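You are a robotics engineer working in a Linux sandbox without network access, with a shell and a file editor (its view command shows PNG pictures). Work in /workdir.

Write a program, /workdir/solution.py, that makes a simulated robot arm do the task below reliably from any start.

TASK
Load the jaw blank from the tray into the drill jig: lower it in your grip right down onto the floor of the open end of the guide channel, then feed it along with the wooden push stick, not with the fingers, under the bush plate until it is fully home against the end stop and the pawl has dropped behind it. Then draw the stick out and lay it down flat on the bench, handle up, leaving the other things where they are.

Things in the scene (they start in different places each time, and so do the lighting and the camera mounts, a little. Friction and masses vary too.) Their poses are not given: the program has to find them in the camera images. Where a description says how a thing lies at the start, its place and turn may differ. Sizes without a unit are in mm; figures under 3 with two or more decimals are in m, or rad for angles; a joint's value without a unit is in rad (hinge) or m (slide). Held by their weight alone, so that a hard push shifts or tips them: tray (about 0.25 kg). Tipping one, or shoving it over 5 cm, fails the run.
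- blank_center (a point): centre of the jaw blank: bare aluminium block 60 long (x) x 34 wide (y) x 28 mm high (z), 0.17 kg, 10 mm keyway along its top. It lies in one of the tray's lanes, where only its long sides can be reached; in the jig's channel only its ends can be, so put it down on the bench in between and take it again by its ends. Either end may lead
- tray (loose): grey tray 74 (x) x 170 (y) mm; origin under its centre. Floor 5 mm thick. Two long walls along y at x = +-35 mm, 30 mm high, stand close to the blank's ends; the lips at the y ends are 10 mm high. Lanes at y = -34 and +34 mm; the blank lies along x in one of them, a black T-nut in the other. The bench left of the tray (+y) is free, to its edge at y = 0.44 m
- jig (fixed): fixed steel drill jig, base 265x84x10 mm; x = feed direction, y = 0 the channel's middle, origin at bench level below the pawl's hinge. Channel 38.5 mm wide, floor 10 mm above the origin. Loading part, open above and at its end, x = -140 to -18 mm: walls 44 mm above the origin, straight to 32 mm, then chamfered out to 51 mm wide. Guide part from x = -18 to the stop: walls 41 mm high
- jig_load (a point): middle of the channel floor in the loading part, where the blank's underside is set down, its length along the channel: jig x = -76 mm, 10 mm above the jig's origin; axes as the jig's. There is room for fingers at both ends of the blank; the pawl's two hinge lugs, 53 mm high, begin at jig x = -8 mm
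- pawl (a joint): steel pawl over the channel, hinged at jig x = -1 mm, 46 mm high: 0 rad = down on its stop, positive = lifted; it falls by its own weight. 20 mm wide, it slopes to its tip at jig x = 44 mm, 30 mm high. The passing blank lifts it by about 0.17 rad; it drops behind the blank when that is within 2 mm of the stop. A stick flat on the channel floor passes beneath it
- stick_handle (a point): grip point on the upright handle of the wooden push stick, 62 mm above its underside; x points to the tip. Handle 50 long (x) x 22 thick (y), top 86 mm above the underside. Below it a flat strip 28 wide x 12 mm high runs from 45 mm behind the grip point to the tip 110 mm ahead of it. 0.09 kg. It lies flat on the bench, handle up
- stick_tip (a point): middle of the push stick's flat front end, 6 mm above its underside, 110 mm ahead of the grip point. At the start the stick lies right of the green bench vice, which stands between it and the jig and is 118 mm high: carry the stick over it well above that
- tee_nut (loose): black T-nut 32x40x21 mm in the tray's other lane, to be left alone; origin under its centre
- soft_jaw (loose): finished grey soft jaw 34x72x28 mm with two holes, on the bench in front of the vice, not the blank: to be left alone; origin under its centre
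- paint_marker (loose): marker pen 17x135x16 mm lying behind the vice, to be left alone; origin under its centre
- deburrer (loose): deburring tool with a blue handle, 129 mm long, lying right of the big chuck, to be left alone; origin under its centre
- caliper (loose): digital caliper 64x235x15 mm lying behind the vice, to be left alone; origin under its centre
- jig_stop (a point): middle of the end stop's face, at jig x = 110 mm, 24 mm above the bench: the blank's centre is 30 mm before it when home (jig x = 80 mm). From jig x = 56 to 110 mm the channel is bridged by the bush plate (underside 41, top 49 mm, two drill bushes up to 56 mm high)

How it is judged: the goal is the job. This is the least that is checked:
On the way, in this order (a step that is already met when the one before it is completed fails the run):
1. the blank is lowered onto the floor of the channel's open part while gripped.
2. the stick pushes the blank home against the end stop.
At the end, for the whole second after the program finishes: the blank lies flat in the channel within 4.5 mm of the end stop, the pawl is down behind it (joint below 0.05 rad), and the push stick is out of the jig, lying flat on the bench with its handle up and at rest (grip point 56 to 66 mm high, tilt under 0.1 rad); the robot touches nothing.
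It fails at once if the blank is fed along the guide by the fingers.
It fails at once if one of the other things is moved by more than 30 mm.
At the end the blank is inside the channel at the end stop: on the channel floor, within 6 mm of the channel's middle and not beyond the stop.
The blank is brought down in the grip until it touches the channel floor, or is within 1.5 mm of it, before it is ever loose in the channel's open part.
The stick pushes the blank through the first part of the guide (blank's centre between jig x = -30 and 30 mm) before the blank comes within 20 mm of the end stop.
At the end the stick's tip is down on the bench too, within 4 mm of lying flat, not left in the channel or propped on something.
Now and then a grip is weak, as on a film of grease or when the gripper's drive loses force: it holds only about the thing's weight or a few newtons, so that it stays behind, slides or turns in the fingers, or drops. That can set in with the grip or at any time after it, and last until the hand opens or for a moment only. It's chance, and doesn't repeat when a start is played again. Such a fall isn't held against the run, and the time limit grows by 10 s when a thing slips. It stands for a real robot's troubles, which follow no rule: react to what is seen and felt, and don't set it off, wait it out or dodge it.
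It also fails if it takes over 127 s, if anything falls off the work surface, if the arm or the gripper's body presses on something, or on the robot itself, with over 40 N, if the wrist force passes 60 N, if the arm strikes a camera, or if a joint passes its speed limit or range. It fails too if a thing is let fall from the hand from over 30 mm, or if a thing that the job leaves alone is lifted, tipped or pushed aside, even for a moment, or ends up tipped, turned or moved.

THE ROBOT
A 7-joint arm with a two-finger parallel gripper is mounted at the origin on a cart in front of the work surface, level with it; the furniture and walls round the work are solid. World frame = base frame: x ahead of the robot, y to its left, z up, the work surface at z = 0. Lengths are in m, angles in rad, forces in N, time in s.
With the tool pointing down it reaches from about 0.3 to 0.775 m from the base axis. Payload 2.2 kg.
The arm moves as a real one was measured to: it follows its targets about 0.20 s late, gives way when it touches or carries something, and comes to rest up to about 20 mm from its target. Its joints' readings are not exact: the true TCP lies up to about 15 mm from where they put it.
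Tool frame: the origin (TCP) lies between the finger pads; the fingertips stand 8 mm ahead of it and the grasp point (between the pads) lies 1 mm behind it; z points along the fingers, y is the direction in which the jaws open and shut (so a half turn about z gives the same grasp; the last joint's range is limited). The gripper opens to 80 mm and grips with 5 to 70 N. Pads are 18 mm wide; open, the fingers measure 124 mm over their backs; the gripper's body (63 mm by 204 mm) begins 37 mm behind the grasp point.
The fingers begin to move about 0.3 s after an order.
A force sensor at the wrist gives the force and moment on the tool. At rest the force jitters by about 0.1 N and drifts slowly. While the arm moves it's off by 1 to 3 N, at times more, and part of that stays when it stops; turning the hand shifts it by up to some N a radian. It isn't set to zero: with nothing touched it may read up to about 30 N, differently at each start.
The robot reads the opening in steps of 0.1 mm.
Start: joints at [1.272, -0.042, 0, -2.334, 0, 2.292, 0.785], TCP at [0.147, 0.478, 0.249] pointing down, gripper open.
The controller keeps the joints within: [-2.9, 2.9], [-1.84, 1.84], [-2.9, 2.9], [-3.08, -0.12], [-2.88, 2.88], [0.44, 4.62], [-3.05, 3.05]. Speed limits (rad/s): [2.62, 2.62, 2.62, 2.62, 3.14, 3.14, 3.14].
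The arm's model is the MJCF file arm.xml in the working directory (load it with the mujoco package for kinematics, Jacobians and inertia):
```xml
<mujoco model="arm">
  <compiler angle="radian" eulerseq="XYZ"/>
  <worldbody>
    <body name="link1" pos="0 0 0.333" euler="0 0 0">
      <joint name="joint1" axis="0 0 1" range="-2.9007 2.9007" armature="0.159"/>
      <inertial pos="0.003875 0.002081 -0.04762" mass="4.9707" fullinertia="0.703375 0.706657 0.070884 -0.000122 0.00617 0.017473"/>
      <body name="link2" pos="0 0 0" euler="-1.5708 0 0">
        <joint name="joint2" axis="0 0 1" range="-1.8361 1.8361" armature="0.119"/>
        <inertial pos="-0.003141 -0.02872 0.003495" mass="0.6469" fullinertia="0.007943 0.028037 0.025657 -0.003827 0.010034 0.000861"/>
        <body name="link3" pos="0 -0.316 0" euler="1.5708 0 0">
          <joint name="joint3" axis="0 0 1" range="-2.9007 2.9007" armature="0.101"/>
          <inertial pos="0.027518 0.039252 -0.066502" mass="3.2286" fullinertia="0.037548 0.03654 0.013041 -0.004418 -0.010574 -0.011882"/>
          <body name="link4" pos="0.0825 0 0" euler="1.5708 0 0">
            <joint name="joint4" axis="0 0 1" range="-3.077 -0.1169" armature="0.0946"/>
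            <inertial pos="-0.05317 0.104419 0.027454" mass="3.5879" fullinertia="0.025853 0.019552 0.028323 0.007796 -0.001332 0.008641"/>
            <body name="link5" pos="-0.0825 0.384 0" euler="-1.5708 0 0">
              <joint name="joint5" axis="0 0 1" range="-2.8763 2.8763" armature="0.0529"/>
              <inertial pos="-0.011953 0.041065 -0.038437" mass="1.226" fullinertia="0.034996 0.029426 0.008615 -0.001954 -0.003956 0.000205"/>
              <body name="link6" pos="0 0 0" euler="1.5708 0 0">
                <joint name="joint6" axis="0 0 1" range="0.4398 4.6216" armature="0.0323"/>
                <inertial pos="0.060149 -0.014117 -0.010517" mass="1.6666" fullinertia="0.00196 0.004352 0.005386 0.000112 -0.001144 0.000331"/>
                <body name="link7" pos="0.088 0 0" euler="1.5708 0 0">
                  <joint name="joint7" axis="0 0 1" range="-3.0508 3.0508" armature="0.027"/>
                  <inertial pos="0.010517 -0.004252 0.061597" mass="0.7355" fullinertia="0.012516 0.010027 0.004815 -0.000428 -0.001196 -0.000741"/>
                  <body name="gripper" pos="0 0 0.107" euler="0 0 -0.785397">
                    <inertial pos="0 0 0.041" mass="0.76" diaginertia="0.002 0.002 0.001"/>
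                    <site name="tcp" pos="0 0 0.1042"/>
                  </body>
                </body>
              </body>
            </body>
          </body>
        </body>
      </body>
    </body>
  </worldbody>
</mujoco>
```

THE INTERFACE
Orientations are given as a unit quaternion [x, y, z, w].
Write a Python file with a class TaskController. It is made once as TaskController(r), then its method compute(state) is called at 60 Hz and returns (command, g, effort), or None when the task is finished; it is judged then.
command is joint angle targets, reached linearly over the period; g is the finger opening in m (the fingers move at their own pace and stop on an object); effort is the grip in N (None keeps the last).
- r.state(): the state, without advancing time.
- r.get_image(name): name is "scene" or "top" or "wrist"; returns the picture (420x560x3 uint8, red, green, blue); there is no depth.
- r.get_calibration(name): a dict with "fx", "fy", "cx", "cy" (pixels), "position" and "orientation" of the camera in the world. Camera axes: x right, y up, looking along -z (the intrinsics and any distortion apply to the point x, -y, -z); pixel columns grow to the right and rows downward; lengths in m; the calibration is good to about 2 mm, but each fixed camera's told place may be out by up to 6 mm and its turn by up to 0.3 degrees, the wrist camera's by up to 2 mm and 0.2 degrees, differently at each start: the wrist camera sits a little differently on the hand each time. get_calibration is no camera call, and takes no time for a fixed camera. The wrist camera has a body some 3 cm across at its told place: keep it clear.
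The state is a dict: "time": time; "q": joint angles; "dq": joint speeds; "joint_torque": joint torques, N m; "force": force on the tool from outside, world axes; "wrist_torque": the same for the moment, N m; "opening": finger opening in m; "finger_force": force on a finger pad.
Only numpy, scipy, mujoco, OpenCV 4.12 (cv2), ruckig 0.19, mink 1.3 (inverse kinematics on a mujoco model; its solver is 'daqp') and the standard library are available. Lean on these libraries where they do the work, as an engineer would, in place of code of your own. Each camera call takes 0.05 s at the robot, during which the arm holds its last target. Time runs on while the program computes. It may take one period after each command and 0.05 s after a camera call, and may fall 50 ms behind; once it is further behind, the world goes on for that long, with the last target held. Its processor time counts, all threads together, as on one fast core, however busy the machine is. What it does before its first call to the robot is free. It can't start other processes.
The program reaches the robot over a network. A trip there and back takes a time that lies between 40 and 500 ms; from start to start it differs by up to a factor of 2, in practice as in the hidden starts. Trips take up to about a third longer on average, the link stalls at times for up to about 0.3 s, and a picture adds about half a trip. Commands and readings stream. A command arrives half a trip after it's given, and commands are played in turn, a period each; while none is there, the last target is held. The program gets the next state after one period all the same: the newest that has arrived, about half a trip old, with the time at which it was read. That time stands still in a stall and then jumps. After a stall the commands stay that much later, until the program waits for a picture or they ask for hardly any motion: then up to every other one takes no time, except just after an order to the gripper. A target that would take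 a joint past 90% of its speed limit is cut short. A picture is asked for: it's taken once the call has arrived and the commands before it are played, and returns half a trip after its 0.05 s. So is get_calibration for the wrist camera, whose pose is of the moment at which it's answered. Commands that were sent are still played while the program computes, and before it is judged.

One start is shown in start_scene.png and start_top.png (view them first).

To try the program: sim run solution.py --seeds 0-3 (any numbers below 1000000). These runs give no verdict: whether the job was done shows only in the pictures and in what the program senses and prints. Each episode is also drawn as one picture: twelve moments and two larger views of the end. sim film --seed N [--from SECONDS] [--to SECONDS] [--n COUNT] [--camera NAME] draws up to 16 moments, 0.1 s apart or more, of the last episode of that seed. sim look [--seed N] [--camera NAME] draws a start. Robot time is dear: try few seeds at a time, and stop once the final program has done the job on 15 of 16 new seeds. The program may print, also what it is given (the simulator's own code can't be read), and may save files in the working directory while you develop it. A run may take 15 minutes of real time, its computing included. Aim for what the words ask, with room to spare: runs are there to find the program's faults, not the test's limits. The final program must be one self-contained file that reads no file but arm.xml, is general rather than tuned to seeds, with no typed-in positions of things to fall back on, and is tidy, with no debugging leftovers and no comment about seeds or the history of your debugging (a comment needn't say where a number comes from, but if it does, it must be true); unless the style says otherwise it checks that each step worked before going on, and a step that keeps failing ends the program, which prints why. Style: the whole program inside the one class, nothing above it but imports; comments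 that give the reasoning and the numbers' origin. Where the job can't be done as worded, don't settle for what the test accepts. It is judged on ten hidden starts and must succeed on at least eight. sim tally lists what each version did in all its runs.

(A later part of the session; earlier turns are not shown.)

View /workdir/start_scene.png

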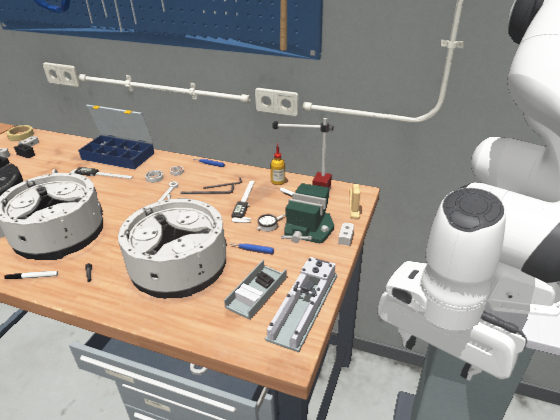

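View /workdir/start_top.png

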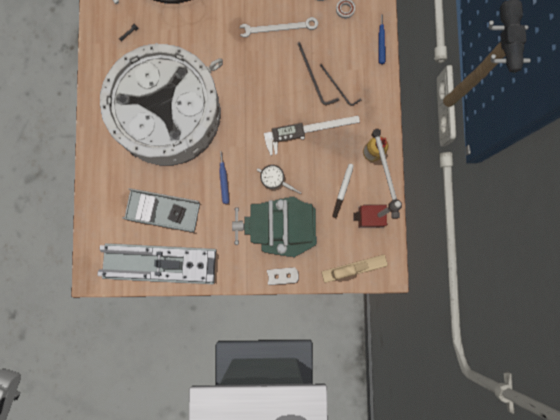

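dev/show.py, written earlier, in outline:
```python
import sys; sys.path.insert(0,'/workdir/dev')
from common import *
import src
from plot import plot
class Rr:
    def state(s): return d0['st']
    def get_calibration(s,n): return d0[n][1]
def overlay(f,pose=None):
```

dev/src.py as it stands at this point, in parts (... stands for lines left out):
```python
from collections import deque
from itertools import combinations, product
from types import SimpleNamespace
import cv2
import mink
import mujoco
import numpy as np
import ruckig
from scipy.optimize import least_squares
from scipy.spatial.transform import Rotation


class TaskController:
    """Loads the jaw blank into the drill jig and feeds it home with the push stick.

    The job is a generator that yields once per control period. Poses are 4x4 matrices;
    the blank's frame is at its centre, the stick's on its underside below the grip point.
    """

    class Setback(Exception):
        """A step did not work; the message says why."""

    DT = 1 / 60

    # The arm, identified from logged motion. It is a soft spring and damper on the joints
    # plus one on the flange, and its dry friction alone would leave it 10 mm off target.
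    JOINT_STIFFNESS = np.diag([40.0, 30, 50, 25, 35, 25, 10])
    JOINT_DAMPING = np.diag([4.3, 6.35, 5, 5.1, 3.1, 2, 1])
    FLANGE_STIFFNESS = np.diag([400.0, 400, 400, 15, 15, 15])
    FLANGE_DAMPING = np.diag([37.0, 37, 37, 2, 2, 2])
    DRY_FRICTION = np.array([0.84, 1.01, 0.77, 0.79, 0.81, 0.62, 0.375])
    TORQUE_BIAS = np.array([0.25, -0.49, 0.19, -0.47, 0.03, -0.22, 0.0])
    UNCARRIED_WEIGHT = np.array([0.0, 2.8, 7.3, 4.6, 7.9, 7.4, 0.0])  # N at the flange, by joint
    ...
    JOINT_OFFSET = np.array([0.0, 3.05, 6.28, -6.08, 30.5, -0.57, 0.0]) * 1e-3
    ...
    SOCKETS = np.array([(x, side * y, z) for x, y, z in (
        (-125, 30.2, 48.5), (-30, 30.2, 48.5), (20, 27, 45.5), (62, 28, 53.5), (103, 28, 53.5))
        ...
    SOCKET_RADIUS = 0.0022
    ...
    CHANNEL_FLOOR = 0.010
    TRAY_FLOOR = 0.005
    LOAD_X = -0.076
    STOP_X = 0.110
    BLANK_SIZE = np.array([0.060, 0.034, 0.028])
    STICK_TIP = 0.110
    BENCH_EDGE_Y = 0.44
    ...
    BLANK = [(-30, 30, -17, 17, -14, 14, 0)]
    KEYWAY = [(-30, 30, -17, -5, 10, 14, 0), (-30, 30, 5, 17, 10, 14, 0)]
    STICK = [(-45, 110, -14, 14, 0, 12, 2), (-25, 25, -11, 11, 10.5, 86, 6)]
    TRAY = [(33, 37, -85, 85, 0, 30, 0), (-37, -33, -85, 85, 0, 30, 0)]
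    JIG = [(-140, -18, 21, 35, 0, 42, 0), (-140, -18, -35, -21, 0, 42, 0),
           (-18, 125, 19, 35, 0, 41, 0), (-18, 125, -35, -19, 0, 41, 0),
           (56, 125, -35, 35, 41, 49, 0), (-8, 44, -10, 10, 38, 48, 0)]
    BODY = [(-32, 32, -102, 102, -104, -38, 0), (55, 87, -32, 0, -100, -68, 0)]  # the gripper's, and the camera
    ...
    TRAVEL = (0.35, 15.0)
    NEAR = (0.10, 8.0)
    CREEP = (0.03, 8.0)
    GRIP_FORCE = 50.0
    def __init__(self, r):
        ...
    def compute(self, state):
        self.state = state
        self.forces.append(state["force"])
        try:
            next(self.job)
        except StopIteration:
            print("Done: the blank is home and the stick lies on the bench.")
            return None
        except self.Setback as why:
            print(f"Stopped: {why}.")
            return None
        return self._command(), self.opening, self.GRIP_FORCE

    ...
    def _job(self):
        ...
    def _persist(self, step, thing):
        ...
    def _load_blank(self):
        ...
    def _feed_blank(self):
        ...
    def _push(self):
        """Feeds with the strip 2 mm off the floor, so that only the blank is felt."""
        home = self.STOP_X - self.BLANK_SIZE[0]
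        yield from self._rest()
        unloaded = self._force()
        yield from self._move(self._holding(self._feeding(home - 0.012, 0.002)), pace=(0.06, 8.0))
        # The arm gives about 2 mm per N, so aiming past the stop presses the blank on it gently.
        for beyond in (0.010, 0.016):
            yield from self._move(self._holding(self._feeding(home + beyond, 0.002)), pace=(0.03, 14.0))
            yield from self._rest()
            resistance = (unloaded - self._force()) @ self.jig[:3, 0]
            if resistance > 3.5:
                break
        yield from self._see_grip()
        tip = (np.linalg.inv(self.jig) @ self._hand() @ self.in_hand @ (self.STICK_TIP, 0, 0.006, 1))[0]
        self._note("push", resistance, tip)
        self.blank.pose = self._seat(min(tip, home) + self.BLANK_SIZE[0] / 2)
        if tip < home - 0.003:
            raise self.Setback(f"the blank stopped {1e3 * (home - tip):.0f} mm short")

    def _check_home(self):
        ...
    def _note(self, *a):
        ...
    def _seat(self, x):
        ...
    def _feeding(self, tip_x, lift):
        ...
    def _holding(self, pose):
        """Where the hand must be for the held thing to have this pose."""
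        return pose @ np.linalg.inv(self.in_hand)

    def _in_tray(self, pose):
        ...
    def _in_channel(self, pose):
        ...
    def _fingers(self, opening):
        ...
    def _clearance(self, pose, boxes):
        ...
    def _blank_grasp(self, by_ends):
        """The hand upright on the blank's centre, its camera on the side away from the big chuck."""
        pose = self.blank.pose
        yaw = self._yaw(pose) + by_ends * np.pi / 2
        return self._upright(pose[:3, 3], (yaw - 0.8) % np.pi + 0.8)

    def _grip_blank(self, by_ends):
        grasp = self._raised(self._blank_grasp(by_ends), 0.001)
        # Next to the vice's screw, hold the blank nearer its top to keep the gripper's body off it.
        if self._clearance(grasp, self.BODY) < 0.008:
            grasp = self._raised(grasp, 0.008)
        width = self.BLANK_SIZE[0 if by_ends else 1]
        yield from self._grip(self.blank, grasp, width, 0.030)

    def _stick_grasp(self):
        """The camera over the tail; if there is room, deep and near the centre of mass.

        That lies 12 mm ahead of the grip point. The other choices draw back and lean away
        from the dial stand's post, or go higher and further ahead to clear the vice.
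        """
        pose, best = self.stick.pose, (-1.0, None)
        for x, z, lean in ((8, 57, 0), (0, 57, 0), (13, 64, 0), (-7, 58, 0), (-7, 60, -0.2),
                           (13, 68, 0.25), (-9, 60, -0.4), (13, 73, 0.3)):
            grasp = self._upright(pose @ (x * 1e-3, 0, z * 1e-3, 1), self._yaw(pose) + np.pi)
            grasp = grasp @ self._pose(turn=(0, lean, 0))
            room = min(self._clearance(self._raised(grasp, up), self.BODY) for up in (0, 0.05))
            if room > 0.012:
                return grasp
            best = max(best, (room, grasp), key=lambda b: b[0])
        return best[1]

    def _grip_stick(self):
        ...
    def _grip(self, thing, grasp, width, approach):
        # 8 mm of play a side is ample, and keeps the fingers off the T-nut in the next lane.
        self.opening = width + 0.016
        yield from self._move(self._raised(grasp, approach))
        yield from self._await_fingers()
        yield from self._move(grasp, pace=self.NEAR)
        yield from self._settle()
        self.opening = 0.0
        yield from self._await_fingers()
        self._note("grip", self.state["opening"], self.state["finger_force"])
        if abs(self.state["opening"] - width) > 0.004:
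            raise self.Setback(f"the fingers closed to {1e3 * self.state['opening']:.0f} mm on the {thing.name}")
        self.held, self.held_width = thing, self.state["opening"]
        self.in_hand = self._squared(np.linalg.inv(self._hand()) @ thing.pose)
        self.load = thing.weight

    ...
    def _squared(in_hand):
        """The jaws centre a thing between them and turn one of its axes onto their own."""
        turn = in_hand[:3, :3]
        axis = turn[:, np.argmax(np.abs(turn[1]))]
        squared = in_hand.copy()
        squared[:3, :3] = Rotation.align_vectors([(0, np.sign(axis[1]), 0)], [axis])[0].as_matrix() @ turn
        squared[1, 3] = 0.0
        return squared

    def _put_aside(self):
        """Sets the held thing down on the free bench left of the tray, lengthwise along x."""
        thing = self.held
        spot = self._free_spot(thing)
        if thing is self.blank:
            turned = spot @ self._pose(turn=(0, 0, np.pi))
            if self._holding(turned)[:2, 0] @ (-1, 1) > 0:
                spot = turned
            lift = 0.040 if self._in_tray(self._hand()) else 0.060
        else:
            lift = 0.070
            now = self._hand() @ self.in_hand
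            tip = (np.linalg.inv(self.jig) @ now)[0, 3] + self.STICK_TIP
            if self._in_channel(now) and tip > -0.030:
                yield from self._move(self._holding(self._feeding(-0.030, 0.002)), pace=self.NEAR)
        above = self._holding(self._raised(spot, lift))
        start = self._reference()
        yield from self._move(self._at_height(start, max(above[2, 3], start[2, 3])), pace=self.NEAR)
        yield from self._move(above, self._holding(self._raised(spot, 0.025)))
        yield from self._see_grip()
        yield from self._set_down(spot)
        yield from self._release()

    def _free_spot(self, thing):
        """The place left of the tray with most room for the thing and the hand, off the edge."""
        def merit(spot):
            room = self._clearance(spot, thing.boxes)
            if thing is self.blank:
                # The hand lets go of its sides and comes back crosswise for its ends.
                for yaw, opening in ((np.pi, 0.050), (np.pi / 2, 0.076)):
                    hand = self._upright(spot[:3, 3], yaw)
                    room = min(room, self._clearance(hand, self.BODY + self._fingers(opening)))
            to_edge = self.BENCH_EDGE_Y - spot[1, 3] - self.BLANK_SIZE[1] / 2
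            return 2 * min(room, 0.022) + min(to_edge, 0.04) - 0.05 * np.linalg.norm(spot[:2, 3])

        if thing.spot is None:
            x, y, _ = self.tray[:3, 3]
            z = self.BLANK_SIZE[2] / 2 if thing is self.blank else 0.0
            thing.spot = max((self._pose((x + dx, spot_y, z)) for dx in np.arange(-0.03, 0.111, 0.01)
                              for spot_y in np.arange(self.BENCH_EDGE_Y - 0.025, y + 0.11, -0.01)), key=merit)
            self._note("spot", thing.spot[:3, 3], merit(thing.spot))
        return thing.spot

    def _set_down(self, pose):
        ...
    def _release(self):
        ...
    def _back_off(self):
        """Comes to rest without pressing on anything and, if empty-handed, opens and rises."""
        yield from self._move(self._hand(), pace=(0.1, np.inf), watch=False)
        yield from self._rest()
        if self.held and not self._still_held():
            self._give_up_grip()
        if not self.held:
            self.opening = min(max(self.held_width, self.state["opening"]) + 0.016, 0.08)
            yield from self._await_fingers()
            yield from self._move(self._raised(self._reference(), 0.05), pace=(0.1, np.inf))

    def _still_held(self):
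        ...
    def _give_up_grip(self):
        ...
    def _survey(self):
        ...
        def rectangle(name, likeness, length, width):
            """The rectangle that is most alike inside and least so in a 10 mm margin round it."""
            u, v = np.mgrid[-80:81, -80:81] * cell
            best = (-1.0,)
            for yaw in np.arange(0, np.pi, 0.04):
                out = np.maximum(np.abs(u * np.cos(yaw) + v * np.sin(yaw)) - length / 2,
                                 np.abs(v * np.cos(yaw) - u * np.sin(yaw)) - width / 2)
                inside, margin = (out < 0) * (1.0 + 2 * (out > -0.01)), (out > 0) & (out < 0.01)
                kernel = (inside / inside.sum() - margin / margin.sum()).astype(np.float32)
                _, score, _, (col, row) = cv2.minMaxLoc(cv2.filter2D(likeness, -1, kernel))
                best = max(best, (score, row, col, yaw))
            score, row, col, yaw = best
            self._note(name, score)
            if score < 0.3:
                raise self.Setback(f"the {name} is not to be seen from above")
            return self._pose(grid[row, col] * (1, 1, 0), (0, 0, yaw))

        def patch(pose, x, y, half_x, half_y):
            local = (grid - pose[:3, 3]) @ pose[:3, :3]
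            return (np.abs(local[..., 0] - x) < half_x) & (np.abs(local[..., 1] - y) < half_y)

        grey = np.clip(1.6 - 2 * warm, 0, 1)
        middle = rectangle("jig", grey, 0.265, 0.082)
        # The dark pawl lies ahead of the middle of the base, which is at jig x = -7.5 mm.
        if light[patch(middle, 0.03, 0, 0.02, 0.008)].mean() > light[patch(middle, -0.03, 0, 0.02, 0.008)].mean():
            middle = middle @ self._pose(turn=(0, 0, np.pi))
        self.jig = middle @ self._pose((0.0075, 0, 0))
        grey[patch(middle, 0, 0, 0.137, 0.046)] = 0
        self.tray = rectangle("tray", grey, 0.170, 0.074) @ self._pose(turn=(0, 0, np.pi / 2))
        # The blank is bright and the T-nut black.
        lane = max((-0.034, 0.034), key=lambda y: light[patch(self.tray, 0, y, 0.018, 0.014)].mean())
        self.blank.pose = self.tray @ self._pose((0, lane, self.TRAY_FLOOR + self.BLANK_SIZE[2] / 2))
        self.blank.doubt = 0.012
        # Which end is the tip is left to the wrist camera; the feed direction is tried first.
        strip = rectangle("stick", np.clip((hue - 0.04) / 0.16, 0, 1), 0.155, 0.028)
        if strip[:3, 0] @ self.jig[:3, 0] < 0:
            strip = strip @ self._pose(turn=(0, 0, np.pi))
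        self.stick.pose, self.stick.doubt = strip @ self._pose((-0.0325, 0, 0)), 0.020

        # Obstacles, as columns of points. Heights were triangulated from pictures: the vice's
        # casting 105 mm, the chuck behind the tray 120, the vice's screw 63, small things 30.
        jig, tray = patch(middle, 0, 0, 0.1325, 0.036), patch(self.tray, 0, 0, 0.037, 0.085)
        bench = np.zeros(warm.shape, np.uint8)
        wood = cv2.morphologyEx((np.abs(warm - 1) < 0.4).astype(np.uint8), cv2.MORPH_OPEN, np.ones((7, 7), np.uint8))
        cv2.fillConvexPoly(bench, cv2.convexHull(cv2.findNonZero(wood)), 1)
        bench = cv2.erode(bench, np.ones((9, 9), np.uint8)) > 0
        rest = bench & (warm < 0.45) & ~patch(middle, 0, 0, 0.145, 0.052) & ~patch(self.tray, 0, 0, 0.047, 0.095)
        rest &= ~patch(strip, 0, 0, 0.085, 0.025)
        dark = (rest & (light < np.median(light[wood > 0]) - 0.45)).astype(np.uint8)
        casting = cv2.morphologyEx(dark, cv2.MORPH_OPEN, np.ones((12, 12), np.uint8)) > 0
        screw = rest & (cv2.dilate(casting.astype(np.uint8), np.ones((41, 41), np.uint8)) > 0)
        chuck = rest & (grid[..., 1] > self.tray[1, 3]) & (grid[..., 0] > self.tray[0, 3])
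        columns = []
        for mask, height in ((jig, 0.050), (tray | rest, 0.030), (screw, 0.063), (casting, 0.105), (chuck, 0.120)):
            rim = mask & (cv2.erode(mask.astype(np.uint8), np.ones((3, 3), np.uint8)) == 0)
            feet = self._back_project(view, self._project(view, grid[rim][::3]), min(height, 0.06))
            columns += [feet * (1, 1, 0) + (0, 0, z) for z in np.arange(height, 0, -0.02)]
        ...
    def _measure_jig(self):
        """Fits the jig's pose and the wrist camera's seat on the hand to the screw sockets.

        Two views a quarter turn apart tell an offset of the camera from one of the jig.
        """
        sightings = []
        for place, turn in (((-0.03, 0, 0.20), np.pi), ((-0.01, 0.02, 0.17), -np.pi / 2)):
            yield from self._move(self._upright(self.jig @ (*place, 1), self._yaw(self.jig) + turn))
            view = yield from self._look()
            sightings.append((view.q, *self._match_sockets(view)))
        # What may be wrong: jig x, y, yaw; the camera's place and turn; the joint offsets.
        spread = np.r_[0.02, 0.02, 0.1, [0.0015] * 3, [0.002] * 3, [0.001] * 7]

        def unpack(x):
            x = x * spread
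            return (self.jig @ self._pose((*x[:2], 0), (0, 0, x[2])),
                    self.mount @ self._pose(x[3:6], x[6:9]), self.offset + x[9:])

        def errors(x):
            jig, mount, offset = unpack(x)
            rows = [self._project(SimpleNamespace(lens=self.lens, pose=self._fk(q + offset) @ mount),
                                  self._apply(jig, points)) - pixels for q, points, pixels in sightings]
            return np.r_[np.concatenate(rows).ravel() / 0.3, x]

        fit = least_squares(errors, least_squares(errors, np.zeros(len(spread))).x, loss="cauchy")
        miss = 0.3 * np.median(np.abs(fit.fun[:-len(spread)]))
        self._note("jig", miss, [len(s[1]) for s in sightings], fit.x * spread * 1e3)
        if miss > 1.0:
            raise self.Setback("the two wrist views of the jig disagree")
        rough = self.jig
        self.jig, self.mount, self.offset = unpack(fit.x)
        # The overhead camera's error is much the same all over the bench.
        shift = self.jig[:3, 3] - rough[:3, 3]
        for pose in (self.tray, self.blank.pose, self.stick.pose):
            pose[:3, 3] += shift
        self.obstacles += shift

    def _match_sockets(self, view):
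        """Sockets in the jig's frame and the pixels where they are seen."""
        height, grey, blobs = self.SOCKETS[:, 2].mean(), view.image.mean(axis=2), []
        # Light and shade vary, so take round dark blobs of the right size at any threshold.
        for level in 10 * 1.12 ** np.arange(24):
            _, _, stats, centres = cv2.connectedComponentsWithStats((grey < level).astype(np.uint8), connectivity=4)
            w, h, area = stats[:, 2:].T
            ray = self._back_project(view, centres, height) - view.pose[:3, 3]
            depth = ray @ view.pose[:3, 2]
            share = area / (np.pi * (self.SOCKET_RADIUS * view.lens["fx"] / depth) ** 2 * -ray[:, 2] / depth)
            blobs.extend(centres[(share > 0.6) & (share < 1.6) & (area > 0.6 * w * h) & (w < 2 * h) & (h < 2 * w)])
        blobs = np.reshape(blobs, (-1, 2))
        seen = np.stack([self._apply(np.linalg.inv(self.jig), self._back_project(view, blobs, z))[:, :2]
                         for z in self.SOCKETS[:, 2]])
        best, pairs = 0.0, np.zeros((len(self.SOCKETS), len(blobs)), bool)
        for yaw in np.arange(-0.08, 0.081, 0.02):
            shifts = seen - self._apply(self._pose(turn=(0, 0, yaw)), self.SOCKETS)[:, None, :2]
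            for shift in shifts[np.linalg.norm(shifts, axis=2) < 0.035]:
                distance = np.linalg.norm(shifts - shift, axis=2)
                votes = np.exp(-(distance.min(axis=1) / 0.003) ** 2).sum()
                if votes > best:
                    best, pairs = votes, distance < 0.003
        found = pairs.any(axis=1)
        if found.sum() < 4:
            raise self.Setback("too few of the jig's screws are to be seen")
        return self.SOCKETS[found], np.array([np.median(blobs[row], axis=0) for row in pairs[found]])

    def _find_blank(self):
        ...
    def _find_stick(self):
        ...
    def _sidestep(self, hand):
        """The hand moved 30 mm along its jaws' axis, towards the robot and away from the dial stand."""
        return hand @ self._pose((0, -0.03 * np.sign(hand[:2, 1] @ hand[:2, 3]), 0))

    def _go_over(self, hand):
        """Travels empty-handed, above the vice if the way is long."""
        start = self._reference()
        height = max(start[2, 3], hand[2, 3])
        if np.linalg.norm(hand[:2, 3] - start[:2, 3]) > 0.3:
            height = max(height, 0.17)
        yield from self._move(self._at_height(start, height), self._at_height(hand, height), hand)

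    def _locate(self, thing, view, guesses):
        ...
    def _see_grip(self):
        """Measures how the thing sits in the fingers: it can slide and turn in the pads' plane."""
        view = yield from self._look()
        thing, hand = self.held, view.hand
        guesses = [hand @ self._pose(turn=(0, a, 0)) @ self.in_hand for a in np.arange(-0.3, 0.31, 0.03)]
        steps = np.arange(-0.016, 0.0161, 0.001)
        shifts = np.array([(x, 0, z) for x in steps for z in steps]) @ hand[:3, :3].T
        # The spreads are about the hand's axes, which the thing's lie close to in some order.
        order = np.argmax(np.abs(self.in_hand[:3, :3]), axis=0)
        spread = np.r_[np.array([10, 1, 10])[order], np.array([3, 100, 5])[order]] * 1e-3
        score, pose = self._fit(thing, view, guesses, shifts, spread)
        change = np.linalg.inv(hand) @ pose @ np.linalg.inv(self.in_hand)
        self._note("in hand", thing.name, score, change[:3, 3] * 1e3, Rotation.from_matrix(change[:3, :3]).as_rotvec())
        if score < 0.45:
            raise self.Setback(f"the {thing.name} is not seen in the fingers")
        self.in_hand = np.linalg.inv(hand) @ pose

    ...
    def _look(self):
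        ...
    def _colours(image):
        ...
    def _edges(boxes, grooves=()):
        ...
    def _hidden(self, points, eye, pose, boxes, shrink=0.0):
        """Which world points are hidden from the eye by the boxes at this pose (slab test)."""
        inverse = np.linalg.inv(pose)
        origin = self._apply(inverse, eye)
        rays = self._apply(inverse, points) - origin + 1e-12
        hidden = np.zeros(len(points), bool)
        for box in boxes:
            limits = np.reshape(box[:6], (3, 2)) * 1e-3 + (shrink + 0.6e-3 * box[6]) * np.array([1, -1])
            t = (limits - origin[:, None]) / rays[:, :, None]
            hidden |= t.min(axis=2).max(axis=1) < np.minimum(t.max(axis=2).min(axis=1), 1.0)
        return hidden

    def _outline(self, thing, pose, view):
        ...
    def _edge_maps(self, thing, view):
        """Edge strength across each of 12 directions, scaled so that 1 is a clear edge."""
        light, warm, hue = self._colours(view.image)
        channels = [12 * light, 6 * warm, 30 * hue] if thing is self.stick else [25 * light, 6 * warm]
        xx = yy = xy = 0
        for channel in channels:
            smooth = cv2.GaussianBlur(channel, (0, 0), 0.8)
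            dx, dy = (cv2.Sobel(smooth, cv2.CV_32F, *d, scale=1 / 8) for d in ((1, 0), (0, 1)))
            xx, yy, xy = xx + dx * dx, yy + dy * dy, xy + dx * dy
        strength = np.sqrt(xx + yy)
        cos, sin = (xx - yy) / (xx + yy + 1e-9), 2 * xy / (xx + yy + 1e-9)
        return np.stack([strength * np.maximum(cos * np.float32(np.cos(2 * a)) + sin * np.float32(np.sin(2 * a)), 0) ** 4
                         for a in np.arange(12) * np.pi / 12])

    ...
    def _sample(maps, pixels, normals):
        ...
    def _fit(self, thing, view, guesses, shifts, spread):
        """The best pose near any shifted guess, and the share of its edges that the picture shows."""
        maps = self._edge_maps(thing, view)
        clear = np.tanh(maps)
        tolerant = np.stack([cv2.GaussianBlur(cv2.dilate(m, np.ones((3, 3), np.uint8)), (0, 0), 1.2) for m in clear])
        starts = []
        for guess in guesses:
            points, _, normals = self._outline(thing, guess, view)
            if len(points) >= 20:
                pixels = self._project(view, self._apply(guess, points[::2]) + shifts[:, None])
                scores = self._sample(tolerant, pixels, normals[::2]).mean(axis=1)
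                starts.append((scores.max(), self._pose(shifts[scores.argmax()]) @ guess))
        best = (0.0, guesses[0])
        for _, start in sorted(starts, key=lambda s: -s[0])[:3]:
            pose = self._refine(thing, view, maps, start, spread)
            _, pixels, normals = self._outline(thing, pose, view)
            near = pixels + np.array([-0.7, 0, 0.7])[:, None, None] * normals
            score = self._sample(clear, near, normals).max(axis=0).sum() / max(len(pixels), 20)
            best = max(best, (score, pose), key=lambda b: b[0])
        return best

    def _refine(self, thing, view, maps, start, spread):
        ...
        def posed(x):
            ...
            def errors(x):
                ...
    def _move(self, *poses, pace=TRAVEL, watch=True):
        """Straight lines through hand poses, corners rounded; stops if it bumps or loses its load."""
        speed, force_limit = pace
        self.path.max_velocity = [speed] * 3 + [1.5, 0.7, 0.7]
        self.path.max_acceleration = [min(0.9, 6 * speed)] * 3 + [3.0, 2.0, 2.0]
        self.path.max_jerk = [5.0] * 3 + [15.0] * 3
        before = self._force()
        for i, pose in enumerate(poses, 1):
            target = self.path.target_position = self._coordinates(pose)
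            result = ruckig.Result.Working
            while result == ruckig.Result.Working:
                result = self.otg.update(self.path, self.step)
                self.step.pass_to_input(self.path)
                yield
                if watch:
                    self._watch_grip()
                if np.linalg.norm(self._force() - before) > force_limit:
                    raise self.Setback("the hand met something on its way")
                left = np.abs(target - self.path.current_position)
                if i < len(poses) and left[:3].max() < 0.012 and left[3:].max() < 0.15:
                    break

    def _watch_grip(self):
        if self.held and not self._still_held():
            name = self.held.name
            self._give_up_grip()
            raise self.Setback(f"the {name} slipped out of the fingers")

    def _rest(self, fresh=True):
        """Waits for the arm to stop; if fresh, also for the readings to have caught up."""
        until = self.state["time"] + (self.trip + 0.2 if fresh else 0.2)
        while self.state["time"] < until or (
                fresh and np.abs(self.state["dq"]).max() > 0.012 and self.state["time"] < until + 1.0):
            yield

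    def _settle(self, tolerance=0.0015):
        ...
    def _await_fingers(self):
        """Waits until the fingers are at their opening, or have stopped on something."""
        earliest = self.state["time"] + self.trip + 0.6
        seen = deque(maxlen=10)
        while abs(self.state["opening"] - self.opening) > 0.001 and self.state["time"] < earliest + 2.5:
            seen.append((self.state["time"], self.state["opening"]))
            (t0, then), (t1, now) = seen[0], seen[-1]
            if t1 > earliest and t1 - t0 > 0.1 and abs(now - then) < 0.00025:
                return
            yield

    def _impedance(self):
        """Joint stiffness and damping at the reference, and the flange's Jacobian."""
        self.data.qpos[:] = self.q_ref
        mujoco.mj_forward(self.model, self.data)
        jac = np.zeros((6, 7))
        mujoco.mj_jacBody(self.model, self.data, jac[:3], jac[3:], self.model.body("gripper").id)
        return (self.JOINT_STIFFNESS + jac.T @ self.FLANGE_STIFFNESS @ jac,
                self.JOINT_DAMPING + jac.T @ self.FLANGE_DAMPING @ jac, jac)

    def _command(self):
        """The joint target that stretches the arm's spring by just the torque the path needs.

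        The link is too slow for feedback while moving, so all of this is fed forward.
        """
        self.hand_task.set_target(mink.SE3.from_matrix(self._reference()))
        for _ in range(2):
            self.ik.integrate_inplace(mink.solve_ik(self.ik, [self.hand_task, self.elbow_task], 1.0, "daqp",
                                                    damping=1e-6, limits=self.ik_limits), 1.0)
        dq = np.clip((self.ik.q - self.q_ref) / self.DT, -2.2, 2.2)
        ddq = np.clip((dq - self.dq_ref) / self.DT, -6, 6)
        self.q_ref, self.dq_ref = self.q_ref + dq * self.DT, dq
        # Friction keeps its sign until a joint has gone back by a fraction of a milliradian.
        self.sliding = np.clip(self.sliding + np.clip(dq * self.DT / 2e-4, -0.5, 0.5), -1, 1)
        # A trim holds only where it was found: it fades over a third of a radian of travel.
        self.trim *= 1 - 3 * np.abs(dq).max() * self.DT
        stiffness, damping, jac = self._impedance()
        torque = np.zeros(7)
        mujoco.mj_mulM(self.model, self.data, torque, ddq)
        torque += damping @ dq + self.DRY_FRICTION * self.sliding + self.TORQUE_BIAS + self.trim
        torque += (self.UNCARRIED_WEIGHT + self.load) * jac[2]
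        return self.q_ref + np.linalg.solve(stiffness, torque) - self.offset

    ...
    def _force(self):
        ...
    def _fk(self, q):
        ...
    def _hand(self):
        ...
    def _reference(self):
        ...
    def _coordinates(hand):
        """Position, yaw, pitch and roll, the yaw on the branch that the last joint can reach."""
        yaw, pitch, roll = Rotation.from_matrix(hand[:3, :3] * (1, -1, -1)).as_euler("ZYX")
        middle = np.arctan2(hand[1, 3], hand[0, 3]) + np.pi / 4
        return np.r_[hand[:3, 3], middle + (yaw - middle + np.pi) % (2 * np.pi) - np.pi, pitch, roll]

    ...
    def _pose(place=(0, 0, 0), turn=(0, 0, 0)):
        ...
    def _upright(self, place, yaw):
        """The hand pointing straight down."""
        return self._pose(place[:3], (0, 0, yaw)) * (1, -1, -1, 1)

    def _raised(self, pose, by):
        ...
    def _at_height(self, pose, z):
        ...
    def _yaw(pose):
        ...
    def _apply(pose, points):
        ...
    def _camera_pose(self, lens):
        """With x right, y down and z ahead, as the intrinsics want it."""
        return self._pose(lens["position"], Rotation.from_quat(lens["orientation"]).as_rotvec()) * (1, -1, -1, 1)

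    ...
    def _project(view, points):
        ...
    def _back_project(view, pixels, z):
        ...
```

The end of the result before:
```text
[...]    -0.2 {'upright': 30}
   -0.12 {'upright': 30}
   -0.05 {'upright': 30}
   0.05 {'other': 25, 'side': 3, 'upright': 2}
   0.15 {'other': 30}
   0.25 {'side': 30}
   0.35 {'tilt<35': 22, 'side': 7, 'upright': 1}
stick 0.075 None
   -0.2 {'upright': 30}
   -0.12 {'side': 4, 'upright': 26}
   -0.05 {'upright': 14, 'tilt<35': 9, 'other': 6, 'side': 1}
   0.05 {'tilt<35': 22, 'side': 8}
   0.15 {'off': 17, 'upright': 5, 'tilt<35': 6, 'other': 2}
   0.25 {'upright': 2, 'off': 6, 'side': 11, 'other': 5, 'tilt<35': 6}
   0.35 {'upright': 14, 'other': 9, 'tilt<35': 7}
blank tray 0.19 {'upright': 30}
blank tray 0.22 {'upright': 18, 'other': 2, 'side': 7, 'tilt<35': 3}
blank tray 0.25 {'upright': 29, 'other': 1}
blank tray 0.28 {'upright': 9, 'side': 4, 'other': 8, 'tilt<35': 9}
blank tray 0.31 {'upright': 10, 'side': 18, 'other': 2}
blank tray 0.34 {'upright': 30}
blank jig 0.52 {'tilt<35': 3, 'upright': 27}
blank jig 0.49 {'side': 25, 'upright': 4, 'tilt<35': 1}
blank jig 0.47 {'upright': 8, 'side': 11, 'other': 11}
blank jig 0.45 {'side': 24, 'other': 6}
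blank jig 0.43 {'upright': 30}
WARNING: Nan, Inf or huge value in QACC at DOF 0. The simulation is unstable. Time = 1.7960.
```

```bash
cd /workdir; cat > dev/t_pawl.py <<'E'
from show import *
from types import SimpleNamespace as NS
vs=[]
for fn in sorted(glob.glob('data/r_*.pkl')):
    d=pickle.load(open(fn,'rb'))
    k=[0,1,6]+([-1] if '42451' not in fn else [])
    for i in k:
        v=d['views'][i]; v.pose=fk(v.q+d['offset'])@d['mount']; vs.append((d,v))
ims=[]
for d,v in vs[:4]+vs[8:12]+vs[-4:]:
    c=C._project(v,C._apply(d['jig'],np.array([.03,0,.04]))); o=cv2.getRectSubPix(v.image,(130,100),tuple(map(float,c))); o=cv2.resize(o[...,::-1],None,fx=4,fy=4,interpolation=cv2.INTER_CUBIC)
    for P,col in (((.044,.01,.03),(0,0,255)),((.044,-.01,.03),(0,0,255)),((.044,.01,.036),(0,255,0)),((.044,-.01,.036),(0,255,0)),((.01,.01,.046),(255,0,0)),((.01,-.01,.046),(255,0,0))):
        p=(C._project(v,C._apply(d['jig'],np.array(P)))-c+(65,50))*4; cv2.circle(o,tuple(map(int,p)),2,col,-1)
    ims.append(o)
sheet(ims,'/tmp/a.png',3)
maps=[np.tanh(C._edge_maps(C.blank,v)) for d,v in vs]
def score(segs):
    out=[]
    for (d,v),m_ in zip(vs,maps):
        for a,b in segs:
            P=C._project(v,C._apply(d['jig'],np.linspace(a,b,15)*1e-3)); t=P[-1]-P[0]; n=np.tile(t[::-1]*(1,-1),(15,1)); out.append(C._sample(m_,P,n).mean())
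    return np.mean(out)
r=sorted([(score([((x,-8,z),(x,8,z))]),x,z) for x in np.arange(41,48,.5) for z in np.arange(27,40,1.)])[::-1]; print(np.array(r[:6]))
r=sorted([(score([((12,s*y,z0),(40,s*y,z1)) for s in (1,-1)]),y,z0,z1) for y in (9.5,10) for z0 in np.arange(36,50,1.) for z1 in np.arange(28,42,1.)])[::-1]; print(np.array(r[:8]))
E
python dev/t_pawl.py
```

View /tmp/a.png

```text
[[ 0.7312 45.     36.    ]
 [ 0.7045 46.5    34.    ]
 [ 0.7019 45.5    35.    ]
 [ 0.7007 45.5    36.    ]
 [ 0.6903 46.     35.    ]
 [ 0.6778 45.     37.    ]]
[[ 0.8272 10.     44.     36.    ]
 [ 0.8169 10.     43.     36.    ]
 [ 0.8098 10.     45.     36.    ]
 [ 0.809  10.     44.     35.    ]
 [ 0.8081 10.     45.     35.    ]
 [ 0.8062 10.     43.     37.    ]
 [ 0.8036 10.     44.     37.    ]
 [ 0.8015  9.5    45.     36.    ]]
```

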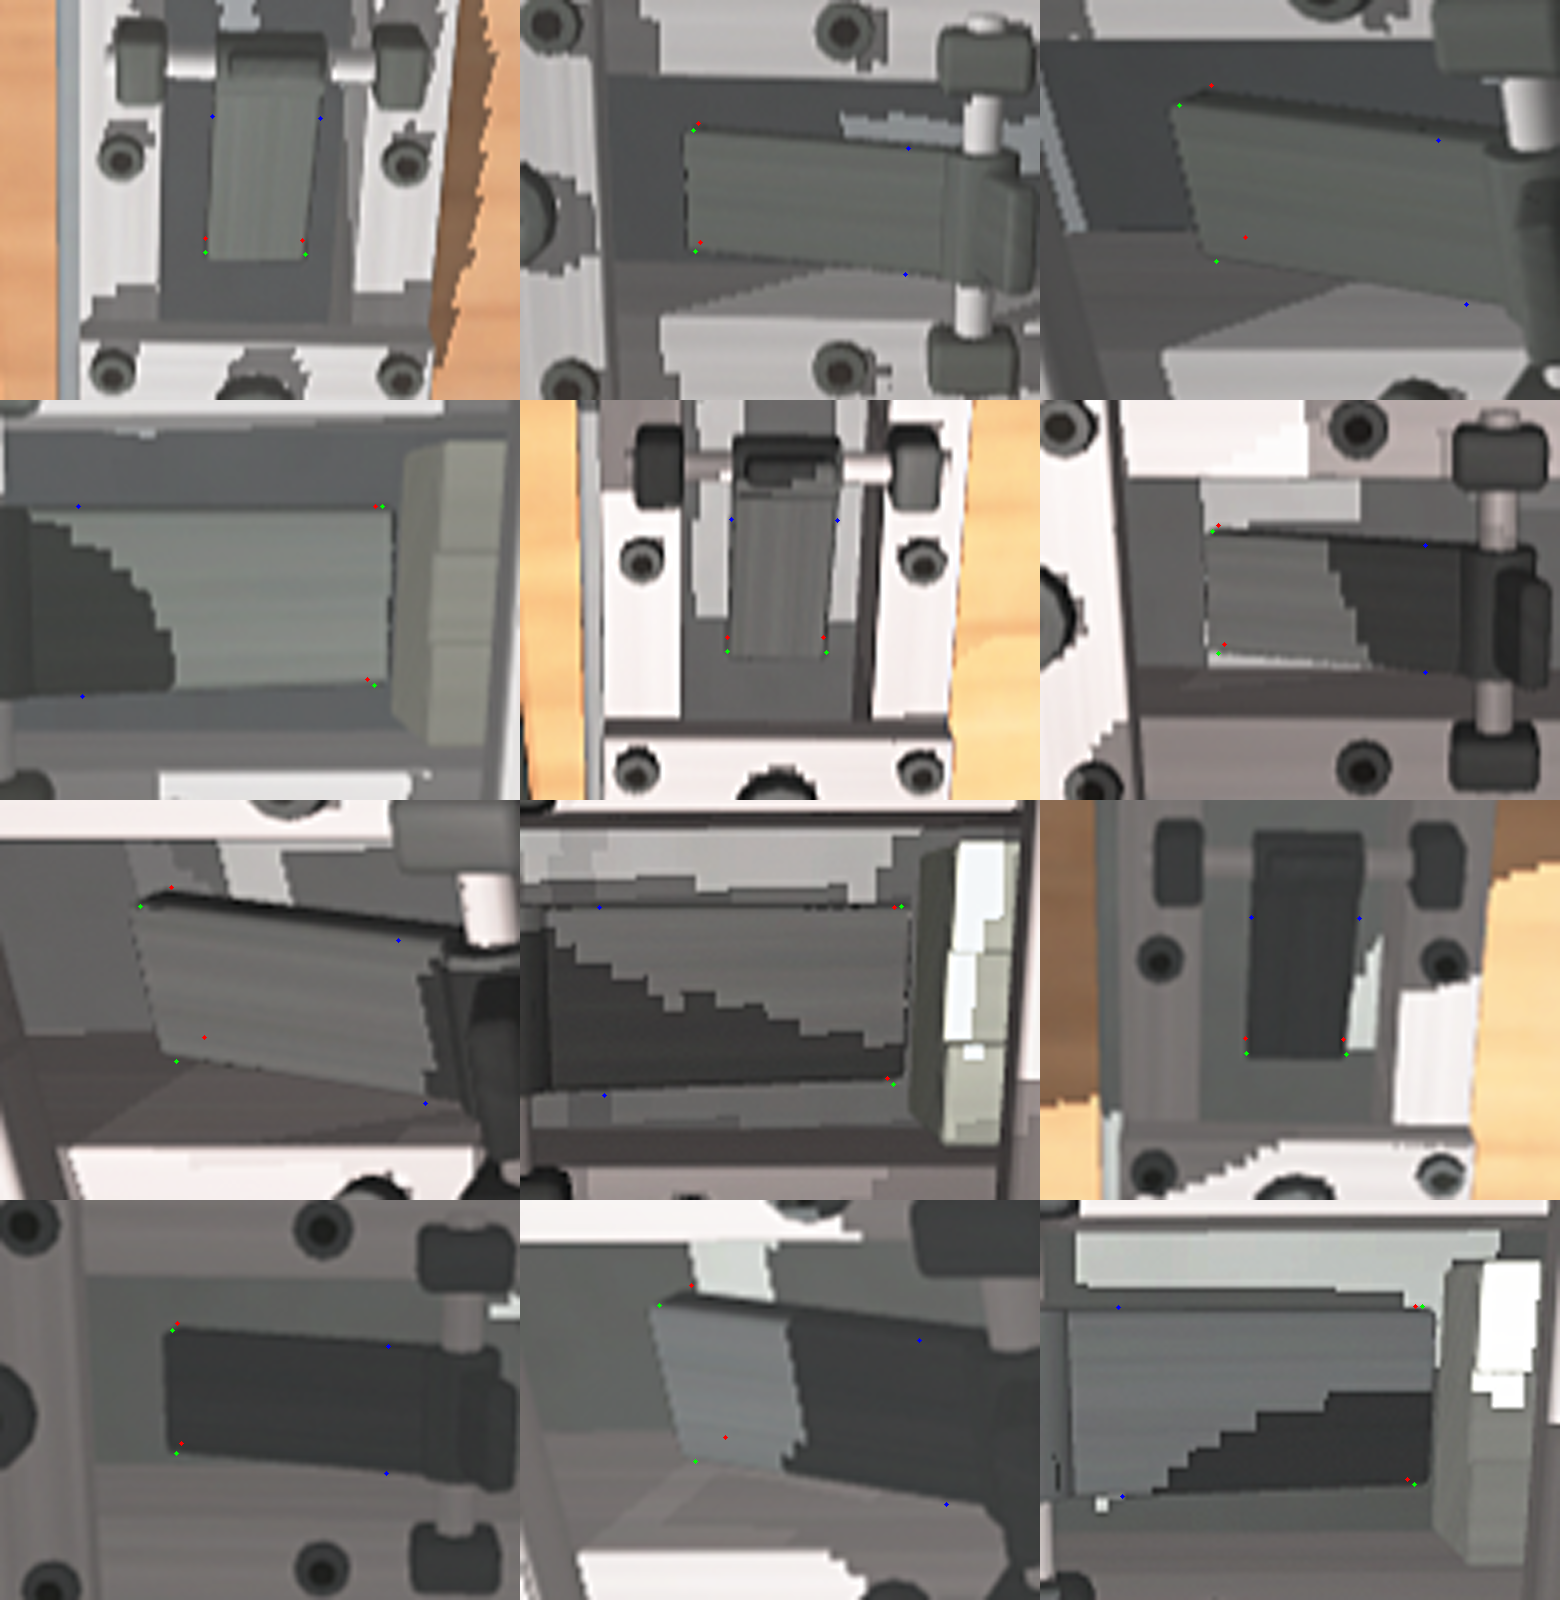

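```bash
cd /workdir; cat > dev/src.py <<'E'
from collections import deque
from itertools import combinations, product
from types import SimpleNamespace

import cv2
import mink
import mujoco
import numpy as np
import ruckig
from scipy.optimize import least_squares
from scipy.spatial.transform import Rotation


class TaskController:
    """Loads the jaw blank into the drill jig and feeds it home with the push stick.

    The job is a generator that yields once per control period. Poses are 4x4 matrices;
    the blank's frame is at its centre, the stick's on its underside below the grip point.
    """

    class Setback(Exception):
        """A step did not work; the message says why."""

    DT = 1 / 60

    # The arm, identified from logged motion. It is a soft spring and damper on the joints
    # plus one on the flange; left to itself, dry friction stops it some 10 mm off target.
    JOINT_STIFFNESS = np.diag([40.0, 30, 50, 25, 35, 25, 10])
    JOINT_DAMPING = np.diag([4.3, 6.35, 5, 5.1, 3.1, 2, 1])
    FLANGE_STIFFNESS = np.diag([400.0, 400, 400, 15, 15, 15])
    FLANGE_DAMPING = np.diag([37.0, 37, 37, 2, 2, 2])
    DRY_FRICTION = np.array([0.84, 1.01, 0.77, 0.79, 0.81, 0.62, 0.375])
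    TORQUE_BIAS = np.array([0.25, -0.49, 0.19, -0.47, 0.03, -0.22, 0.0])
    UNCARRIED_WEIGHT = np.array([0.0, 2.8, 7.3, 4.6, 7.9, 7.4, 0.0])  # N at the flange, by joint
    # True angle minus reading, from a bundle adjustment of wrist pictures of the jig.
    JOINT_OFFSET = np.array([0.0, 3.05, 6.28, -6.08, 30.5, -0.57, 0.0]) * 1e-3

    # Centres of the black sockets of the jig's ten screws, from the same adjustment.
    SOCKETS = np.array([(x, side * y, z) for x, y, z in (
        (-125, 30.2, 48.5), (-30, 30.2, 48.5), (20, 27, 45.5), (62, 28, 53.5), (103, 28, 53.5))
        for side in (1, -1)]) * 1e-3
    SOCKET_RADIUS = 0.0022

    # From the task's description.
    CHANNEL_FLOOR = 0.010
    TRAY_FLOOR = 0.005
    LANE_Y = 0.034
    LOAD_X = -0.076
    HOME_X = 0.080
    BLANK_LENGTH = 0.060
    STICK_TIP = 0.110
    BENCH_EDGE_Y = 0.44

    # Solids as boxes in mm: x, y and z range, and the radius of the edges. What the
    # description does not give was read off wrist pictures.
    BLANK = [(-30, 30, -17, 17, -14, 14, 0)]
    KEYWAY_FLANKS = [(-30, 30, -17, -5, 10, 14, 0), (-30, 30, 5, 17, 10, 14, 0)]
    STICK = [(-45, 110, -14, 14, 0, 12, 2), (-25, 25, -11, 11, 10.5, 86, 6)]
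    PAWL = [(12, 47.7, -10, 10, -2.6, 2.4, 0)]  # from its hinge, along its slope of 0.28 rad
    T_NUT = [(-20, 20, -16, 16, 5, 26, 0)]
    TRAY = [(33, 37, -85, 85, 0, 30, 0), (-37, -33, -85, 85, 0, 30, 0),
            (-37, 37, 82, 85, 0, 10, 0), (-37, 37, -85, -82, 0, 10, 0)]
    JIG = [(-140, 125, 19.3, 35, 0, 32, 0), (-140, 125, -35, -19.3, 0, 32, 0),
           (-140, 125, 25.5, 35, 32, 44, 0), (-140, 125, -35, -25.5, 32, 44, 0),
           (56, 125, -35, 35, 41, 49, 0), (-8, 6, -30, 30, 41, 53, 0)]
    # In the hand's frame: the gripper's body, the camera and the wrist.
    BODY = [(-32, 32, -102, 102, -104, -38, 0), (55, 87, -32, 0, -100, -68, 0), (-48, 48, -48, 48, -280, -104, 0)]

    # Speed along the path in m/s, and the change of wrist force in N that stops such a move.
    TRAVEL = (0.35, 15.0)
    NEAR = (0.10, 8.0)
    CREEP = (0.03, 12.0)
    RETREAT = (0.15, np.inf)
    GRIP_FORCE = 50.0
    # Share of a model's edges that a picture must show: true fits reach 0.7 and more.
    MATCH = 0.62

    def __init__(self, r):
        self.r = r
        self.model = mujoco.MjModel.from_xml_path("arm.xml")
        self.data = mujoco.MjData(self.model)
        self.ik = mink.Configuration(self.model)
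        self.ik_limits = [mink.ConfigurationLimit(self.model, min_distance_from_limits=0.06)]
        self.hand_task = mink.FrameTask("tcp", "site", position_cost=1.0, orientation_cost=0.3)
        # Holding joint 3 still uses up the redundancy and keeps its friction out of play.
        self.elbow_task = mink.PostureTask(self.model, cost=[0, 0, 1.0, 0, 0, 0, 0])
        self.otg = ruckig.Ruckig(6, self.DT)
        self.path, self.step = ruckig.InputParameter(6), ruckig.OutputParameter(6)
        self.path.synchronization = ruckig.Synchronization.Phase

        # widths: what the jaws close on along each axis; pose and doubt: where the thing is
        # thought to be, and within what; topple: the tilt from which it falls back flat.
        self.blank = SimpleNamespace(
            name="blank", boxes=self.BLANK, edges=self._edges(self.BLANK, self.KEYWAY_FLANKS), weight=1.7,
            grip_point=(0, 0, 0), widths=(0.060, 0.034, 0.028), topple=0.5, pose=None, doubt=0.012, spot=None)
        self.stick = SimpleNamespace(
            name="stick", boxes=self.STICK, edges=self._edges(self.STICK), weight=0.9,
            grip_point=(0, 0, 0.062), widths=(0.050, 0.022), topple=0.15, pose=None, doubt=0.020, spot=None)
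        self.pawl = SimpleNamespace(name="pawl", boxes=self.PAWL, edges=self._edges(self.PAWL))
        self.held, self.in_hand, self.held_width = None, np.eye(4), 0.0
        self.jig = self.tray = self.obstacles = self.overhead = None
        self.opening = 0.08
        self.forces = deque(maxlen=6)

        self.state = r.state()
        self.lens = r.get_calibration("wrist")
        self.trip = np.clip(r.state()["time"] - self.state["time"], 0.25, 0.5)
        self.mount = np.linalg.inv(self._fk(self.state["q"])) @ self._camera_pose(self.lens)
        self.offset = self.JOINT_OFFSET.copy()
        self.parked = self._hand()
        self.ik.update(self.state["q"] + self.offset)
        self.elbow_task.set_target(self.ik.q)
        self.path.current_position = self._coordinates(self.parked)
        self.q_ref, self.dq_ref = self.ik.q, np.zeros(7)
        self.sliding, self.trim = np.zeros(7), np.zeros(7)
        self.job = self._job()

    def compute(self, state):
        self.state = state
        self.forces.append(state["force"])
        try:
            next(self.job)
        except StopIteration:
            return None
        except self.Setback as why:
            print(f"Stopped: {why}.")
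            return None
        return self._command(), self.opening, self.GRIP_FORCE

    def _note(self, *a):
        pass

    # ---------------------------------------------------------------- the job

    def _job(self):
        self._survey()
        yield from self._persist(self._measure_jig)
        yield from self._persist(self._load_blank)
        for _ in range(2):
            yield from self._persist(self._feed_blank)
            yield from self._persist(self._lay_stick)
            short, pawl_down = yield from self._inspect()
            if short < 0.002 and pawl_down:
                print(f"Done: the blank is {1e3 * abs(short):.1f} mm from the stop with the pawl down behind it, "
                      "and the stick lies flat on the bench.")
                return
            # Feeding again takes 35 s of the 127 allowed.
            if self.state["time"] > 90:
                break
        raise self.Setback("the blank is not seen home with the pawl down")

    def _persist(self, step):
        """Runs a step until it works. A step starts from wherever the last try left things."""
        for _ in range(6):
            try:
                return (yield from step())
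            except self.Setback as why:
                print(f"At {self.state['time']:.0f} s {why}.")
                reason = why
                yield from self._back_off()
        raise self.Setback(f"six tries failed, the last because {reason}")

    def _load_blank(self):
        blank = self.blank
        if self.held:
            yield from self._put_aside()
        yield from self._find_flat(blank)
        if not self._ends_free(blank.pose):
            yield from self._grip_blank(by_ends=False)
            yield from self._put_aside()
            yield from self._find_flat(blank)
        yield from self._grip_blank(by_ends=True)

        # 12 mm of air over the screws on the channel's walls.
        seat = self._seat(self.LOAD_X)
        above = self._raised(seat, 0.050)
        yield from self._move(self._holding(above))
        yield from self._see_grip()
        if not self._upright_enough(self._holding(seat), 0.3) or abs(self.in_hand[0, 3]) > 0.007:
            raise self.Setback("the blank has shifted too far for the fingers to fit the channel")
        yield from self._move(self._holding(above), pace=self.NEAR)
        yield from self._settle()
        yield from self._set_down(seat)

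        yield from self._find(blank)
        x = self._in_jig(blank.pose)[0]
        if not (self._lies_flat(blank) and self._in_channel(blank.pose) and abs(x - self.LOAD_X) < 0.02):
            raise self.Setback("the blank does not lie flat in the open part of the channel")

    def _feed_blank(self):
        stick = self.stick
        if self.held and self._in_channel(self._held_pose()) and self._in_jig(self._held_pose())[0] > -0.13:
            # The channel floor carries it here, so a fresh grip needs no trip to the bench.
            yield from self._set_down(self._feeding(self._tip_x(), 0))
        elif self.held:
            yield from self._put_aside()
        yield from self._find_flat(stick)
        if self._in_channel(stick.pose):
            yield from self._grip(stick, self._stick_grasp(), 0.022, lift=0.002)
        else:
            yield from self._grip_stick()
            # Checked while still above the bench: at the channel's mouth the stick overhangs its edge.
            yield from self._carry(self._holding(self._feeding(-0.06, 0.08)))
            yield from self._see_grip()
            if not self._upright_enough(self._holding(self._feeding(0, 0)), 0.6):
                raise self.Setback("the stick has turned too far in the fingers")
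            start = min(self._in_jig(self.blank.pose)[0] - self.BLANK_LENGTH / 2 - 0.010, -0.040)
            yield from self._move(self._holding(self._feeding(start, 0.05)))
            yield from self._move(self._holding(self._feeding(start, 0.002)), pace=self.NEAR)
        yield from self._push()

    def _push(self):
        """Feeds with the strip 2 mm off the floor, so that only the blank is felt."""
        home = self.HOME_X - self.BLANK_LENGTH / 2
        yield from self._rest()
        unloaded = self._force()
        if self._tip_x() < home - 0.012:
            yield from self._move(self._holding(self._feeding(home - 0.012, 0.002)), pace=(0.06, 10.0))
        # The arm gives about 2 mm per N, so aiming past the stop presses the blank on it gently.
        # The stick may give in the fingers too: only the picture tells where its tip is.
        for beyond in (0.010, 0.014, 0.018):
            yield from self._move(self._holding(self._feeding(home + beyond, 0.002)), pace=(0.03, 15.0))
            yield from self._rest()
            resistance = (unloaded - self._force()) @ self.jig[:3, 0]
            yield from self._see_grip()
            self._note("push", resistance, self._tip_x())
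            if resistance > 2.5 and self._tip_x() > home - 0.002:
                self.blank.pose = self._seat(self.HOME_X)
                return
        raise self.Setback(f"the push ended {1e3 * (home - self._tip_x()):.0f} mm short at {resistance:.1f} N")

    def _lay_stick(self):
        stick = self.stick
        for _ in range(3):
            if self.held:
                yield from self._put_aside()
            yield from self._find_flat(stick)
            if not self._in_channel(stick.pose):
                return
            yield from self._grip(stick, self._stick_grasp(), 0.022, lift=0.002)
        raise self.Setback("the stick is still in the jig")

    def _inspect(self):
        """How far the blank is short of the stop, and whether the pawl is down, seen from the side."""
        yield from self._go_over(self._upright(self.jig @ (0.03, 0.01, 0.11, 1), self._yaw(self.jig) - np.pi / 2))
        view = yield from self._look()
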